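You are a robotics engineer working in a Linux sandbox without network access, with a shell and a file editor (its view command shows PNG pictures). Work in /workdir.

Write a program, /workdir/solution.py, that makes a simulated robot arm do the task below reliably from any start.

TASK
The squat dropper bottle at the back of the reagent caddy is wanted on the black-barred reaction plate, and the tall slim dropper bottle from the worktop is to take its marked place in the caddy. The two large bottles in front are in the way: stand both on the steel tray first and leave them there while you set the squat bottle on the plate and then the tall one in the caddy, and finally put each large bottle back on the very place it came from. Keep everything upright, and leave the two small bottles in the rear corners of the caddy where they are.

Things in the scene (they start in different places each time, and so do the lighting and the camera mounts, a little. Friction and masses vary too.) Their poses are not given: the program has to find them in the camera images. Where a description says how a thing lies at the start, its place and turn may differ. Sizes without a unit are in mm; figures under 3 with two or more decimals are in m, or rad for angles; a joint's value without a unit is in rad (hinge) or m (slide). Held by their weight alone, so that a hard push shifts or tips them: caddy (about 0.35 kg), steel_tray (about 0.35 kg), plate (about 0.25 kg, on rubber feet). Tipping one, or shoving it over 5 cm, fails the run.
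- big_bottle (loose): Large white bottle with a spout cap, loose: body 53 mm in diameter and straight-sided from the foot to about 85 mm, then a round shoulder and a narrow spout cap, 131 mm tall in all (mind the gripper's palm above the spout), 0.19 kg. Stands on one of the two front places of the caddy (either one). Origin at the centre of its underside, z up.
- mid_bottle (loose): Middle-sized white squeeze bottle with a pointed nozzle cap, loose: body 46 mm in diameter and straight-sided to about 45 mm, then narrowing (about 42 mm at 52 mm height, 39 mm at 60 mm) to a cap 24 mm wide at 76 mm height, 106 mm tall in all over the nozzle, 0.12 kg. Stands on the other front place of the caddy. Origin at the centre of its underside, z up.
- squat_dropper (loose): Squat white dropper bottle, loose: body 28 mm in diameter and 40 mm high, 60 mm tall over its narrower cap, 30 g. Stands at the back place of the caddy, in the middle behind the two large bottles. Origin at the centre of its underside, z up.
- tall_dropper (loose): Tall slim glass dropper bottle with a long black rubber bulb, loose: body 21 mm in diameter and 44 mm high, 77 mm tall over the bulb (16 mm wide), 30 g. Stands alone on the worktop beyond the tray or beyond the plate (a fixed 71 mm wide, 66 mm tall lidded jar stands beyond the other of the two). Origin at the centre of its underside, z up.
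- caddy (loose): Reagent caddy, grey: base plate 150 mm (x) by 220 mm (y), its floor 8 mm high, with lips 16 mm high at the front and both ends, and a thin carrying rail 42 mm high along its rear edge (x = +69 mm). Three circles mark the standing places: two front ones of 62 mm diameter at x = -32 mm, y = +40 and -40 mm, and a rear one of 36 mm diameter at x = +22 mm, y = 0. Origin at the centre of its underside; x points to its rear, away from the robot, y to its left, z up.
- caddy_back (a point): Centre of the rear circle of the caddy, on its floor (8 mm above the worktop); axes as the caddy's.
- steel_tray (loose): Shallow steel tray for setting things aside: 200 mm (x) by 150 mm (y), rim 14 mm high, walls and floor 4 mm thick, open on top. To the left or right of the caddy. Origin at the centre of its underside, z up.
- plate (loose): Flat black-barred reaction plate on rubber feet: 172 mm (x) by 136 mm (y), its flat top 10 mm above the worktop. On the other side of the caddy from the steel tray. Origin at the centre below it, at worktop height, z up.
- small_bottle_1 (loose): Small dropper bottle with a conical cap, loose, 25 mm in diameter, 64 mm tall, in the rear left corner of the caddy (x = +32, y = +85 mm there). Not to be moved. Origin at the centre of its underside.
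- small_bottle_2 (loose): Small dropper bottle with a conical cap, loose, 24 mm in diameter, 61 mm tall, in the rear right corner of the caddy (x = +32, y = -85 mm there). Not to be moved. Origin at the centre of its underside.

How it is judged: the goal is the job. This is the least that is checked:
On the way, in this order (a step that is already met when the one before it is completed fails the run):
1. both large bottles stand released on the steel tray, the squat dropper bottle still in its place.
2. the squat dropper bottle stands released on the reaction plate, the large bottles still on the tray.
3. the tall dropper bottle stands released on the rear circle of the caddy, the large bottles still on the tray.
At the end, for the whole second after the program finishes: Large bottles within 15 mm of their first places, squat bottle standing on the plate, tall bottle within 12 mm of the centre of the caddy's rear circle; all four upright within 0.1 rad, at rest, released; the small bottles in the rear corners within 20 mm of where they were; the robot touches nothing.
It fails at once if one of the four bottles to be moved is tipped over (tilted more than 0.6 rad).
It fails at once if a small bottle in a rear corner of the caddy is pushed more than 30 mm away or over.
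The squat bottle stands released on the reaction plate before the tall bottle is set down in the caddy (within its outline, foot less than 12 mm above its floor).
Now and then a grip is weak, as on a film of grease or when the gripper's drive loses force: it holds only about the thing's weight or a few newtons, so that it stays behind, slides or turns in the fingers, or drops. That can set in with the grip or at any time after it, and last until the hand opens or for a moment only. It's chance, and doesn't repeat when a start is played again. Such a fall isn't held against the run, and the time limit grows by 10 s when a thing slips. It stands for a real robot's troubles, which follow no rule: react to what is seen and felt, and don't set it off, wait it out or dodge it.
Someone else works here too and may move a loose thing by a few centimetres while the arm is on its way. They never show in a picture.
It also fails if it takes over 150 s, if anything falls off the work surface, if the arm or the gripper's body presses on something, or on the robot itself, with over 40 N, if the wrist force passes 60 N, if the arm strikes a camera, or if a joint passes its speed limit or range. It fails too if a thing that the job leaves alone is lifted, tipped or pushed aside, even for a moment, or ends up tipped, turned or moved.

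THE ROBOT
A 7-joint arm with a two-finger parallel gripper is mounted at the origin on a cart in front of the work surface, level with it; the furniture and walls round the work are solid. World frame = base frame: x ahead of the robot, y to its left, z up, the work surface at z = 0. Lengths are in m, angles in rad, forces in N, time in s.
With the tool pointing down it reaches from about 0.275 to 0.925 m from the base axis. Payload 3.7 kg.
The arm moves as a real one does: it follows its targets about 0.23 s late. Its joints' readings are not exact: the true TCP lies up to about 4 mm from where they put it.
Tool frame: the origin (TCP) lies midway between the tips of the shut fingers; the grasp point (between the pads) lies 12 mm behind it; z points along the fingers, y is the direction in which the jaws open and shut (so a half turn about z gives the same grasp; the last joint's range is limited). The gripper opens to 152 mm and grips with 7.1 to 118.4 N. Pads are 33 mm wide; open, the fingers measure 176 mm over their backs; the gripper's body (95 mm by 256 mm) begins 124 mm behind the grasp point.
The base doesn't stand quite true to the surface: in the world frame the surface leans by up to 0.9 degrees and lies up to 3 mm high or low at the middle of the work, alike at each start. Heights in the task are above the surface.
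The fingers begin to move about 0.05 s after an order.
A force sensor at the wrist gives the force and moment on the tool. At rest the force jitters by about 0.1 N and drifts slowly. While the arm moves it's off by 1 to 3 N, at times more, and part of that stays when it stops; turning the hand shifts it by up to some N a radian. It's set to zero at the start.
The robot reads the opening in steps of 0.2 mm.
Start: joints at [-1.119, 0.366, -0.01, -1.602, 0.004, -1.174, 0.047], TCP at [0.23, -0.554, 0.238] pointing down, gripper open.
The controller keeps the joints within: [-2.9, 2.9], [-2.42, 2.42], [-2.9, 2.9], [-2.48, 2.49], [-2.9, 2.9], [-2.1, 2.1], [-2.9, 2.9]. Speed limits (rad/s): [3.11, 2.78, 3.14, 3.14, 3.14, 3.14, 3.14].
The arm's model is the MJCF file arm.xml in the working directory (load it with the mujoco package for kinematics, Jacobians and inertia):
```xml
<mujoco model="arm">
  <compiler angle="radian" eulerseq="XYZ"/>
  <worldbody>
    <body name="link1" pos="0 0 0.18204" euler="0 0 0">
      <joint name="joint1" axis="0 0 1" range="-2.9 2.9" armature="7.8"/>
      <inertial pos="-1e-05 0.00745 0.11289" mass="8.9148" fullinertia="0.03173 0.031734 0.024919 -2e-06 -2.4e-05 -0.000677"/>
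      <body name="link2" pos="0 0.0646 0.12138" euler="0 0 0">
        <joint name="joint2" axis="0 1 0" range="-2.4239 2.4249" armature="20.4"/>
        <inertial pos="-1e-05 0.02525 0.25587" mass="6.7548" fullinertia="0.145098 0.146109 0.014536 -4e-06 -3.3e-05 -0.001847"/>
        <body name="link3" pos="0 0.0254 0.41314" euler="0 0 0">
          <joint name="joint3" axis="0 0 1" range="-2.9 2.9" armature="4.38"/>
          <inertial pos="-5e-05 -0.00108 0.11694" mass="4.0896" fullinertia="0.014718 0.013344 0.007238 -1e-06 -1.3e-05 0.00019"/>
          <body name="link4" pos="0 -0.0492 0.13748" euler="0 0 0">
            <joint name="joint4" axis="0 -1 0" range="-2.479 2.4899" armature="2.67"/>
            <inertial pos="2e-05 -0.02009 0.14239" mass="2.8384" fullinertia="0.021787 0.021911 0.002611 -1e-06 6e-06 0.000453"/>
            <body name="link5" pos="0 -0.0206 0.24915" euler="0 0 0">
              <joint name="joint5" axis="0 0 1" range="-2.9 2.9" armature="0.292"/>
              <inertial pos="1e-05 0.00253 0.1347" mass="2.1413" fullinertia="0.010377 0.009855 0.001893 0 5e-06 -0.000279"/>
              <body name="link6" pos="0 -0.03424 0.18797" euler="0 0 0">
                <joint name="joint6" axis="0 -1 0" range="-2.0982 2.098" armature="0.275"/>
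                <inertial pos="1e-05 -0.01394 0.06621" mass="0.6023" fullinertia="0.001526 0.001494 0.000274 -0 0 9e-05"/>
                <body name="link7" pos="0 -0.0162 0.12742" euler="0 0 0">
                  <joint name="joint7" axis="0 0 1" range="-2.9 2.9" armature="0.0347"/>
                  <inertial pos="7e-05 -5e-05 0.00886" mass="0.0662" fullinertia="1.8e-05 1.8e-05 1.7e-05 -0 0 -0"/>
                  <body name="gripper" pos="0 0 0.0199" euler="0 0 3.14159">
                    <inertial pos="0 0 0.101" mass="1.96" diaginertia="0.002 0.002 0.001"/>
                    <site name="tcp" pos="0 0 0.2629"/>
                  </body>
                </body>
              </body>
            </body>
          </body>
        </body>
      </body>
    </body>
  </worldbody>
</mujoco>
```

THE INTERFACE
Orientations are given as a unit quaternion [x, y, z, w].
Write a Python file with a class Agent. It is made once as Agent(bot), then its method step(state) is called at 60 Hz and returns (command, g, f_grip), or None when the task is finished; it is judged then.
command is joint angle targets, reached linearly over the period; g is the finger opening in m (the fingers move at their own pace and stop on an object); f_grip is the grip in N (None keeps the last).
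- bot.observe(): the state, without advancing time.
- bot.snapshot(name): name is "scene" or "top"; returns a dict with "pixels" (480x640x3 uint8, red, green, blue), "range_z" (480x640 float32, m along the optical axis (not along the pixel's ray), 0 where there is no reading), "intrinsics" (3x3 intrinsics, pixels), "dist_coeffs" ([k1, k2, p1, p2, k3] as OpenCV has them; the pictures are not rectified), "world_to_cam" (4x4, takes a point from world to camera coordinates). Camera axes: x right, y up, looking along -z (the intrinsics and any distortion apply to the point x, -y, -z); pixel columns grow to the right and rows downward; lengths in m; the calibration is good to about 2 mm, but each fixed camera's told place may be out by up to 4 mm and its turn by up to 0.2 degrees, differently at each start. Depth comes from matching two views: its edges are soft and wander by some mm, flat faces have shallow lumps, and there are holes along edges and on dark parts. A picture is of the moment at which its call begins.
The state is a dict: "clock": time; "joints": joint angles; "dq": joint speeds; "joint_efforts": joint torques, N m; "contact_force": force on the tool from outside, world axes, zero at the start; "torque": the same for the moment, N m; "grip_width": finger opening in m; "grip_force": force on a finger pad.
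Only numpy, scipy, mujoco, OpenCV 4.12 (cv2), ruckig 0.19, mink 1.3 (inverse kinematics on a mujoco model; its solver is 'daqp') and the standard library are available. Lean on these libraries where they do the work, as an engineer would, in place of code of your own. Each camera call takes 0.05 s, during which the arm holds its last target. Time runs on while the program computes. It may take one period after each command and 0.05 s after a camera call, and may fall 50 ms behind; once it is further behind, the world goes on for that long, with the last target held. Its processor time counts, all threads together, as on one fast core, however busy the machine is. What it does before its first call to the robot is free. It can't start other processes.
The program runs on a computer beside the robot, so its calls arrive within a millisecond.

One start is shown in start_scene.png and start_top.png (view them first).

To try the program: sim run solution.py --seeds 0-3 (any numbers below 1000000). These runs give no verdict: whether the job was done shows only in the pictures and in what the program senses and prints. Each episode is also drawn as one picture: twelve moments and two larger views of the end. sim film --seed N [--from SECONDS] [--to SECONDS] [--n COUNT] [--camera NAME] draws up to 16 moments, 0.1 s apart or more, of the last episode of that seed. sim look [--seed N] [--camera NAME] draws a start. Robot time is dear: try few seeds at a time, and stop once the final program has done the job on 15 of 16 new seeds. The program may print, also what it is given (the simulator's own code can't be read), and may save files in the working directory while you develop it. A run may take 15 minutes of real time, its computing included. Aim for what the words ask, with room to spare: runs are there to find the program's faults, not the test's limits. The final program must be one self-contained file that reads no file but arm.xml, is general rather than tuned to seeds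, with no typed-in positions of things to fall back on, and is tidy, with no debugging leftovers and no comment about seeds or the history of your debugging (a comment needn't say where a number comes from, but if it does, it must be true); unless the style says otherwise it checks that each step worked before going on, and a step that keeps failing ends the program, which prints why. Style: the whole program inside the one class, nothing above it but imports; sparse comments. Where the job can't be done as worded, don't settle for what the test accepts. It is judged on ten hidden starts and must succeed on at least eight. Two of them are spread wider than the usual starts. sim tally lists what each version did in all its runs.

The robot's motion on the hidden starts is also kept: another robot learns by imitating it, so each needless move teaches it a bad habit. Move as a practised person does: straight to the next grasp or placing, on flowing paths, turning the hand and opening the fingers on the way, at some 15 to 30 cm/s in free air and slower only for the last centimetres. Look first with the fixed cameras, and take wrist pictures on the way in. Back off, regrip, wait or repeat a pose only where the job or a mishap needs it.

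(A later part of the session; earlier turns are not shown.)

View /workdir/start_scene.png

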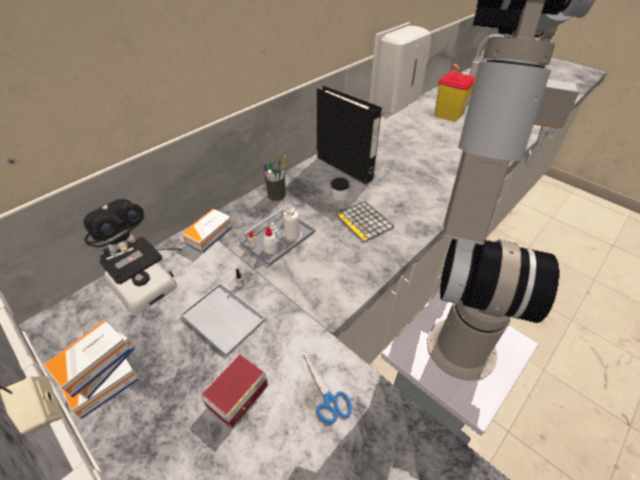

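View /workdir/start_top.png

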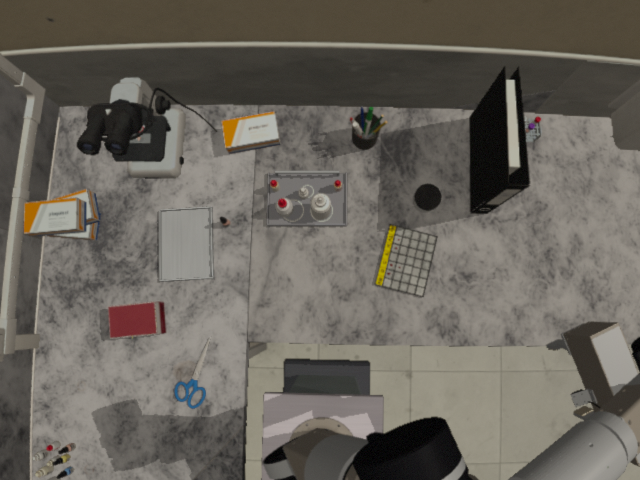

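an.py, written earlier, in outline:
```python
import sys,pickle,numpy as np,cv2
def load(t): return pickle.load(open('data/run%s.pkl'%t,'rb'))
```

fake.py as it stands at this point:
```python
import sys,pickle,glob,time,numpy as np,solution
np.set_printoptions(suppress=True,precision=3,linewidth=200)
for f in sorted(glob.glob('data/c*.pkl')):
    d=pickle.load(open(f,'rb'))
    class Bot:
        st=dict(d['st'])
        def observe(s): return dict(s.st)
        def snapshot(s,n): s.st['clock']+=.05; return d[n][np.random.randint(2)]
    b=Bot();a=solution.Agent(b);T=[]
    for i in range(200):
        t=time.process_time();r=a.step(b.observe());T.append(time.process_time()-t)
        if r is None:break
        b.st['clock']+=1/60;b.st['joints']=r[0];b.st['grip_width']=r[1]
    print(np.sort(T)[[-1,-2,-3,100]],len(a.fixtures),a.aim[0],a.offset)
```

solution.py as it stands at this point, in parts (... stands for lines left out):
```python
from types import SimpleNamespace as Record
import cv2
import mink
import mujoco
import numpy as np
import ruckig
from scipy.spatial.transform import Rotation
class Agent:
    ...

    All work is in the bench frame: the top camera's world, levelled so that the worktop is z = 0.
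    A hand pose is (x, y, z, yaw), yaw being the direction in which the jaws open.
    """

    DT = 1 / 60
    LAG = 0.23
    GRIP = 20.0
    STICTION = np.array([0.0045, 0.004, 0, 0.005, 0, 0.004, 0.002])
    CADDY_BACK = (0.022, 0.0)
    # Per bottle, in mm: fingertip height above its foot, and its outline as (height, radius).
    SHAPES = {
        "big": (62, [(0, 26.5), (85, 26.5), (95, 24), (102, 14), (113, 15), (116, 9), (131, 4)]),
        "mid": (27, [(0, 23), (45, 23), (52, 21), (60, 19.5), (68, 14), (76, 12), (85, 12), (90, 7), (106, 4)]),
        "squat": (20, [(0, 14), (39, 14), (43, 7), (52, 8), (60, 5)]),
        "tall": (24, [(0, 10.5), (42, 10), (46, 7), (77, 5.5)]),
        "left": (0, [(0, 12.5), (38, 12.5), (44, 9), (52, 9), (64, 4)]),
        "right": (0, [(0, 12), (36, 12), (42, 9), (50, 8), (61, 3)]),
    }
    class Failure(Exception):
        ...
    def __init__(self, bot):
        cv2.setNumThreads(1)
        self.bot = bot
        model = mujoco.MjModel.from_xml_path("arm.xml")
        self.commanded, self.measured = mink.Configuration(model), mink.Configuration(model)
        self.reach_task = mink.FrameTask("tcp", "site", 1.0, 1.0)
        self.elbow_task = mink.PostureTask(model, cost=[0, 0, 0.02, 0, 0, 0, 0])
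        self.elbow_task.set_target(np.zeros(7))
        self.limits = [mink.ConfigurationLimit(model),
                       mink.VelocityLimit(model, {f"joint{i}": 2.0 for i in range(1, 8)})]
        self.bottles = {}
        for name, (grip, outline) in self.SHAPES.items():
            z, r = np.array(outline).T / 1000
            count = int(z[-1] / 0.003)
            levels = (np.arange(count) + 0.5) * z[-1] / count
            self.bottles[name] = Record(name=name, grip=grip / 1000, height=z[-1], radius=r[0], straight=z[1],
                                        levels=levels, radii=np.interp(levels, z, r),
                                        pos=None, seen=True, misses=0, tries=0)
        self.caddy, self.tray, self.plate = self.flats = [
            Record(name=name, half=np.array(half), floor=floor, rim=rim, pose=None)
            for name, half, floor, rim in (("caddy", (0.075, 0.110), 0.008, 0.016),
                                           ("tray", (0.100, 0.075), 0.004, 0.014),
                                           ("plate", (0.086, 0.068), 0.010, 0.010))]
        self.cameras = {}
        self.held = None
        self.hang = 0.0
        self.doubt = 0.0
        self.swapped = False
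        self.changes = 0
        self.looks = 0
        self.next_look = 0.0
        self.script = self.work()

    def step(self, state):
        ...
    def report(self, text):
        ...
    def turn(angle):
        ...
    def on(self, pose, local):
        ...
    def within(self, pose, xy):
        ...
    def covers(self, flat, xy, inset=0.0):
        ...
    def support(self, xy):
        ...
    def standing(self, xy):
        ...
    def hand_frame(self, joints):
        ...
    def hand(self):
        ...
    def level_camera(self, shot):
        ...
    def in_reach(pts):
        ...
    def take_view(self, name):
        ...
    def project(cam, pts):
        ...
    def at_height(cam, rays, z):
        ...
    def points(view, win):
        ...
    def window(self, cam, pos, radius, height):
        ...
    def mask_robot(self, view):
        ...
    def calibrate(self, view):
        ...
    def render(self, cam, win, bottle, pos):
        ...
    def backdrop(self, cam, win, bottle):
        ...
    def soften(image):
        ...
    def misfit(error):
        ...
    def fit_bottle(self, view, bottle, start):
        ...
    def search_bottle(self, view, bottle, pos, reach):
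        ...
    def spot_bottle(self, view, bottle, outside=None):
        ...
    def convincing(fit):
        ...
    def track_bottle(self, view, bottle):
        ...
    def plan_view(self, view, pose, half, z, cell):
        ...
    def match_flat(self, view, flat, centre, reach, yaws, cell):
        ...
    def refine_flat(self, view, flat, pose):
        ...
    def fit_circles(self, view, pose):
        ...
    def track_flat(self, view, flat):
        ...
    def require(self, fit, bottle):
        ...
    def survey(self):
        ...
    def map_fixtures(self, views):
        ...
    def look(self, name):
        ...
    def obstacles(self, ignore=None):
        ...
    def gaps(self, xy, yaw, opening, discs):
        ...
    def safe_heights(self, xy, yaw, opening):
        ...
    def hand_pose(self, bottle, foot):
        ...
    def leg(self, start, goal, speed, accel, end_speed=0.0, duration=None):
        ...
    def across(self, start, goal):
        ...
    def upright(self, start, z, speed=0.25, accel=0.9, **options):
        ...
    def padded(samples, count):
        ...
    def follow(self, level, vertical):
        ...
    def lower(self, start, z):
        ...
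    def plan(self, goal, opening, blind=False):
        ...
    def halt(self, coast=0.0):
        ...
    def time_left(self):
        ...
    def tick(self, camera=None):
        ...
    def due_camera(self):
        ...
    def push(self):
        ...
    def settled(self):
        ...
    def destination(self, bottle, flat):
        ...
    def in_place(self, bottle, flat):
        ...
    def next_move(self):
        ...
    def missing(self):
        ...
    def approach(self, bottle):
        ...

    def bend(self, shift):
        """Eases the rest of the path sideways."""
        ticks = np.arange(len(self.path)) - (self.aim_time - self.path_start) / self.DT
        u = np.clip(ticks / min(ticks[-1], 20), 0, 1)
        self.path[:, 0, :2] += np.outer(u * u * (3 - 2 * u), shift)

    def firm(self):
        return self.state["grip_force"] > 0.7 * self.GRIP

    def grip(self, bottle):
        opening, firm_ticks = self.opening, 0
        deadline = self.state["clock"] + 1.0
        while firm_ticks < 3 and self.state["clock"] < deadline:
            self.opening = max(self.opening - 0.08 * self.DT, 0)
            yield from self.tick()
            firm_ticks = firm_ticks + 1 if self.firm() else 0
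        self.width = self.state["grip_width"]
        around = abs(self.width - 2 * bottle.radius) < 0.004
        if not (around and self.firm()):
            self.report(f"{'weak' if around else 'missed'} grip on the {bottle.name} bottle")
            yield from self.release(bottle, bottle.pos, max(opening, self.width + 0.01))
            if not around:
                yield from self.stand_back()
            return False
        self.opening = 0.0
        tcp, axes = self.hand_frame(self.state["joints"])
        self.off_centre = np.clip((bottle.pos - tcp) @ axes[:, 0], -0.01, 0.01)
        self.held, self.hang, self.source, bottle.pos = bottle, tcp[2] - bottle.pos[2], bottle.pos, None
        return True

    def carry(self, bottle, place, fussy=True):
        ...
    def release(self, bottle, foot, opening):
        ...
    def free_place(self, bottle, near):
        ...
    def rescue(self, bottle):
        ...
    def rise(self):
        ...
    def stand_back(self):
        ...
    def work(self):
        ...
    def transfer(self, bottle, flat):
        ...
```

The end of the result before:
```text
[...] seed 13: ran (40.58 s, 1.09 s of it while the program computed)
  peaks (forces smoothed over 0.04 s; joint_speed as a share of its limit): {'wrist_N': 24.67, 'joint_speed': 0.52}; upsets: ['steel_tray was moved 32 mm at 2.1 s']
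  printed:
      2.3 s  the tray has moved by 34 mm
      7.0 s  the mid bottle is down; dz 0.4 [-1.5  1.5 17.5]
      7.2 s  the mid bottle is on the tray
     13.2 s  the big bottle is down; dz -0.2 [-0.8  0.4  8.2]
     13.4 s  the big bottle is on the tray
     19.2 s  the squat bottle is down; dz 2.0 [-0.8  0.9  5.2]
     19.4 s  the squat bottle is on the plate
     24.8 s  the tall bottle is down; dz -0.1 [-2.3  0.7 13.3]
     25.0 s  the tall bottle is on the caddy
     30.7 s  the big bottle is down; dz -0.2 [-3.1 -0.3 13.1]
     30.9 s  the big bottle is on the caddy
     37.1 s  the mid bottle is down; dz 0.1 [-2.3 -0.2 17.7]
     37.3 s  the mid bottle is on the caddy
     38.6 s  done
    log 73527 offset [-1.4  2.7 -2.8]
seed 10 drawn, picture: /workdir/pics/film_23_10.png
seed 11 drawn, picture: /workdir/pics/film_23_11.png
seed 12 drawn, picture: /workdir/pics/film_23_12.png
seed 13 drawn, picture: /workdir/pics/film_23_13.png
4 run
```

```bash
cd /workdir; python an.py 12439 12 29
```

View /workdir/pics/a.png

```text
lag 0.22000000000000006
cpu [40.7 47.1 59.6] 89
```

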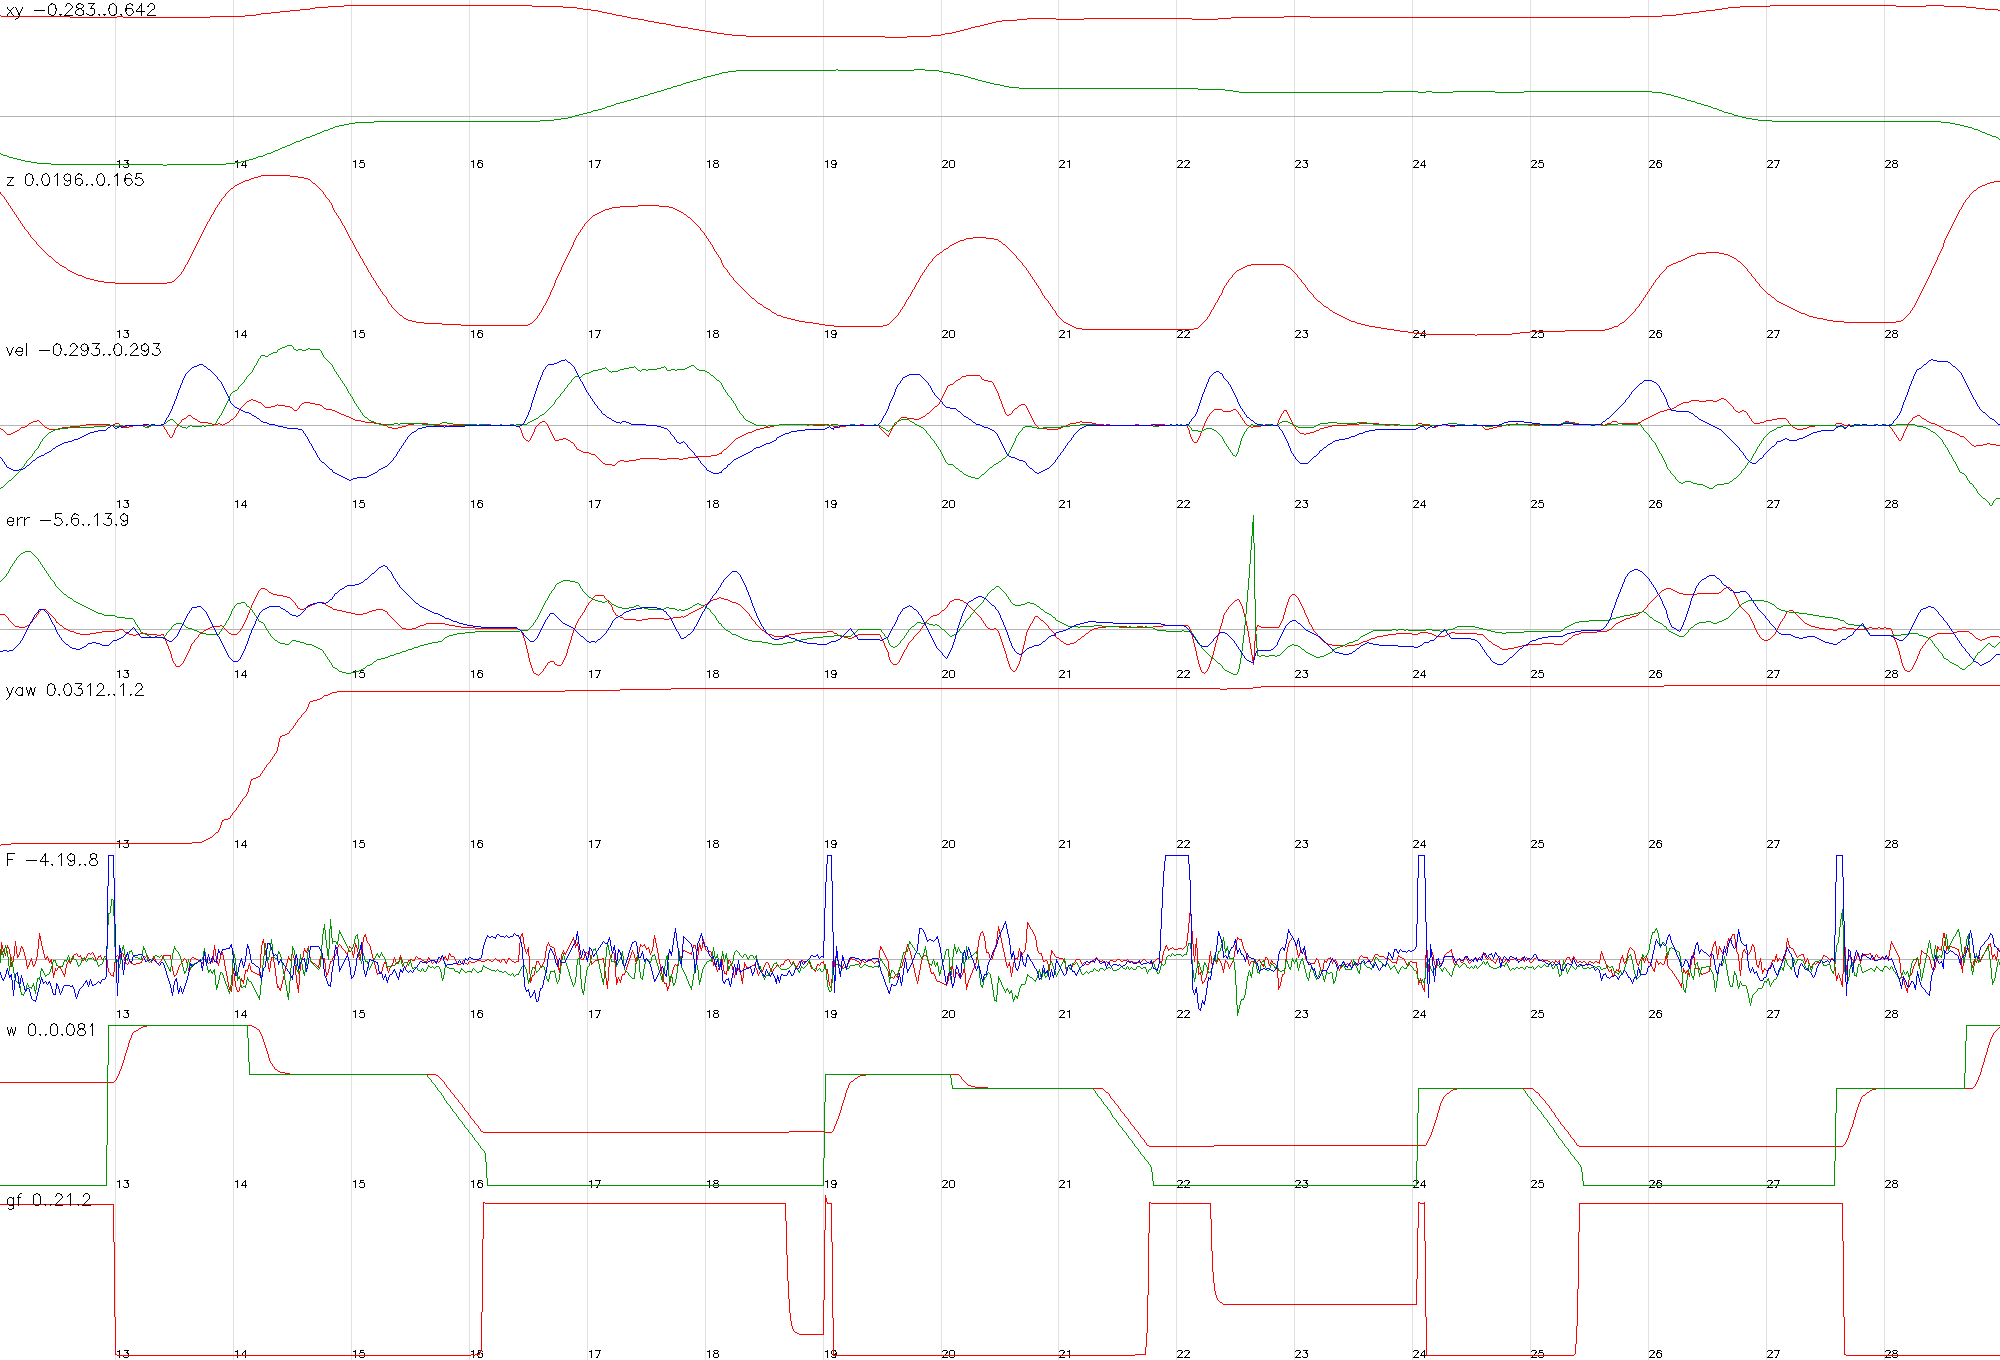

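```bash
cd /workdir; python - <<'E'
s=open('solution.py').read()
def rep(a,b):
    global s
    assert s.count(a)==1,(s.count(a),a); s=s.replace(a,b)
rep("GRIP = 20.0","GRIP = 15.0")
rep("# Per bottle, in mm: fingertip height above its foot, and its outline as (height, radius).","# Per bottle: weight in N, then in mm the fingertip height above its foot and its outline as (height, radius).")
for n,w in(('big',1.9),('mid',1.2),('squat',.3),('tall',.3),('left',None),('right',None)): rep('"%s": (%s'%(n,{'big':'62','mid':'27','squat':'20','tall':'24','left':'0, [','right':'0, ['}[n]),'"%s": (%s, %s'%(n,w,{'big':'62','mid':'27','squat':'20','tall':'24','left':'0, [','right':'0, ['}[n]))
rep("for name, (grip, outline)","for name, (weight, grip, outline)")
rep("levels=levels, radii","weight=weight, levels=levels, radii")
rep('''    def firm(self):
        return self.state["grip_force"] > 0.7 * self.GRIP''','''    def firm(self, bottle):
        return self.state["grip_force"] > 1 + 2.5 * bottle.weight''')
s=s.replace("self.firm()","self.firm(bottle)")
open('solution.py','w').write(s)
open('mkinj.py','w').write('''import sys
src=open('dev.py').read().replace('class Agent(Base):','class Dev(Base):')
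open('inj.py','w').write(src+"""
class Agent(Dev):
    PLAN=%s
    n=0; was=None; act=None; t0=0
    def step(s,st):
        st=dict(st); t=st['clock']
        if s.held and not s.was: s.n+=1; s.t0=t; s.act=s.PLAN.get(s.n); s.b=s.held; s.w=st['grip_width']
        s.was=s.held
        on=s.act is not None and t>=s.t0+s.act
        if on:
            b=s.b; s.state=st
            if s.act==0:
                h=s.hand()[2]-s.source[2]; st['grip_width']=s.w if h<b.straight else 2*b.radii[b.levels>h].max(initial=0)
            else: st['grip_width']=max(0,s.w-max(0,t-s.t0-s.act-.13)*.2)
            st['grip_force']=15. if st['grip_width']>0 else 0
        r=super().step(st)
        if on and r:
            if r[1]>s.w: s.act=None
            else: r=(r[0],s.w+.002,r[2])
        return r
"""%sys.argv[1])
'''.replace('"""%sys.argv[1]','"""%sys.argv[1]'))
E
python mkdev.py; python mkinj.py "{1:0,3:1.3,5:0,7:0,9:1.2,11:0}"; sim run inj.py --seeds 20-22 | grep -v "is down"
```

```text
seed 20: ran (19.92 s, 0.84 s of it while the program computed)
  peaks (forces smoothed over 0.04 s; joint_speed as a share of its limit): {'wrist_N': 22.87, 'joint_speed': 0.25}; upsets: ['steel_tray was moved 26 mm at 3.3 s']
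  printed:
      3.5 s  the tray has moved by 20 mm
      5.3 s  the big bottle is slipping
     10.6 s  the big bottle is on the tray
     15.4 s  the mid bottle is slipping
     15.6 s  the mid bottle has dropped
    Stopped at 18.0 s: the mid bottle is not to be seen standing anywhere
    log 94639 offset [-3.6 -2.5 -4.2]
seed 21: ran (21.92 s, 0.89 s of it while the program computed)
  peaks (forces smoothed over 0.04 s; joint_speed as a share of its limit): {'wrist_N': 21.72, 'joint_speed': 0.27}
  printed:
      5.0 s  the mid bottle is slipping
     11.0 s  the mid bottle is on the tray
     16.1 s  the big bottle is slipping
     16.5 s  the big bottle has dropped
    Stopped at 20.0 s: the big bottle is not to be seen standing anywhere
    log 216 offset [ 1.   6.7 -3.7]
seed 22: ran (51.68 s, 1.38 s of it while the program computed)
  peaks (forces smoothed over 0.04 s; joint_speed as a share of its limit): {'wrist_N': 22.04, 'joint_speed': 0.58}
  printed:
      5.3 s  the mid bottle is slipping
     11.0 s  the mid bottle is on the tray
     15.9 s  the big bottle is slipping
     16.2 s  the big bottle has dropped
     18.6 s  found the big bottle again
     23.4 s  the big bottle is on the tray
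     27.0 s  the squat bottle is slipping
     32.4 s  the squat bottle is on the plate
     36.6 s  the tall bottle is slipping
     41.0 s  the tall bottle is on the caddy
     45.5 s  the big bottle is slipping
     45.9 s  the big bottle has dropped
     49.3 s  the right bottle has moved by 18 mm
    Stopped at 49.4 s: the big bottle is not to be seen standing anywhere
    log 821 offset [-3.2  0.2 -5.4]
seed 20 drawn, picture: /workdir/pics/film_26_20.png
seed 21 drawn, picture: /workdir/pics/film_26_21.png
seed 22 drawn, picture: /workdir/pics/film_26_22.png
3 run
```

```bash
cd /workdir; cat > last.py <<'E'
from an import *
o=[]
for tag in sys.argv[1:]:
    V=load(tag)['V'];o.append(np.vstack([cv2.resize(cv2.imdecode([v for v in V if v['name']==n][-1]['pixels'],1)[y:y+220,150:470,::-1],None,fx=2,fy=2,interpolation=2) for n,y in(('top',120),('scene',150))]))
cv2.imwrite('pics/b.png',np.hstack(o))
E
python last.py 94639 216 821; python an.py 821 3 20
```

View /workdir/pics/b.png

View /workdir/pics/a.png

```text
lag 0.22500000000000006
cpu [49.2 59.7 80.9] 116
```

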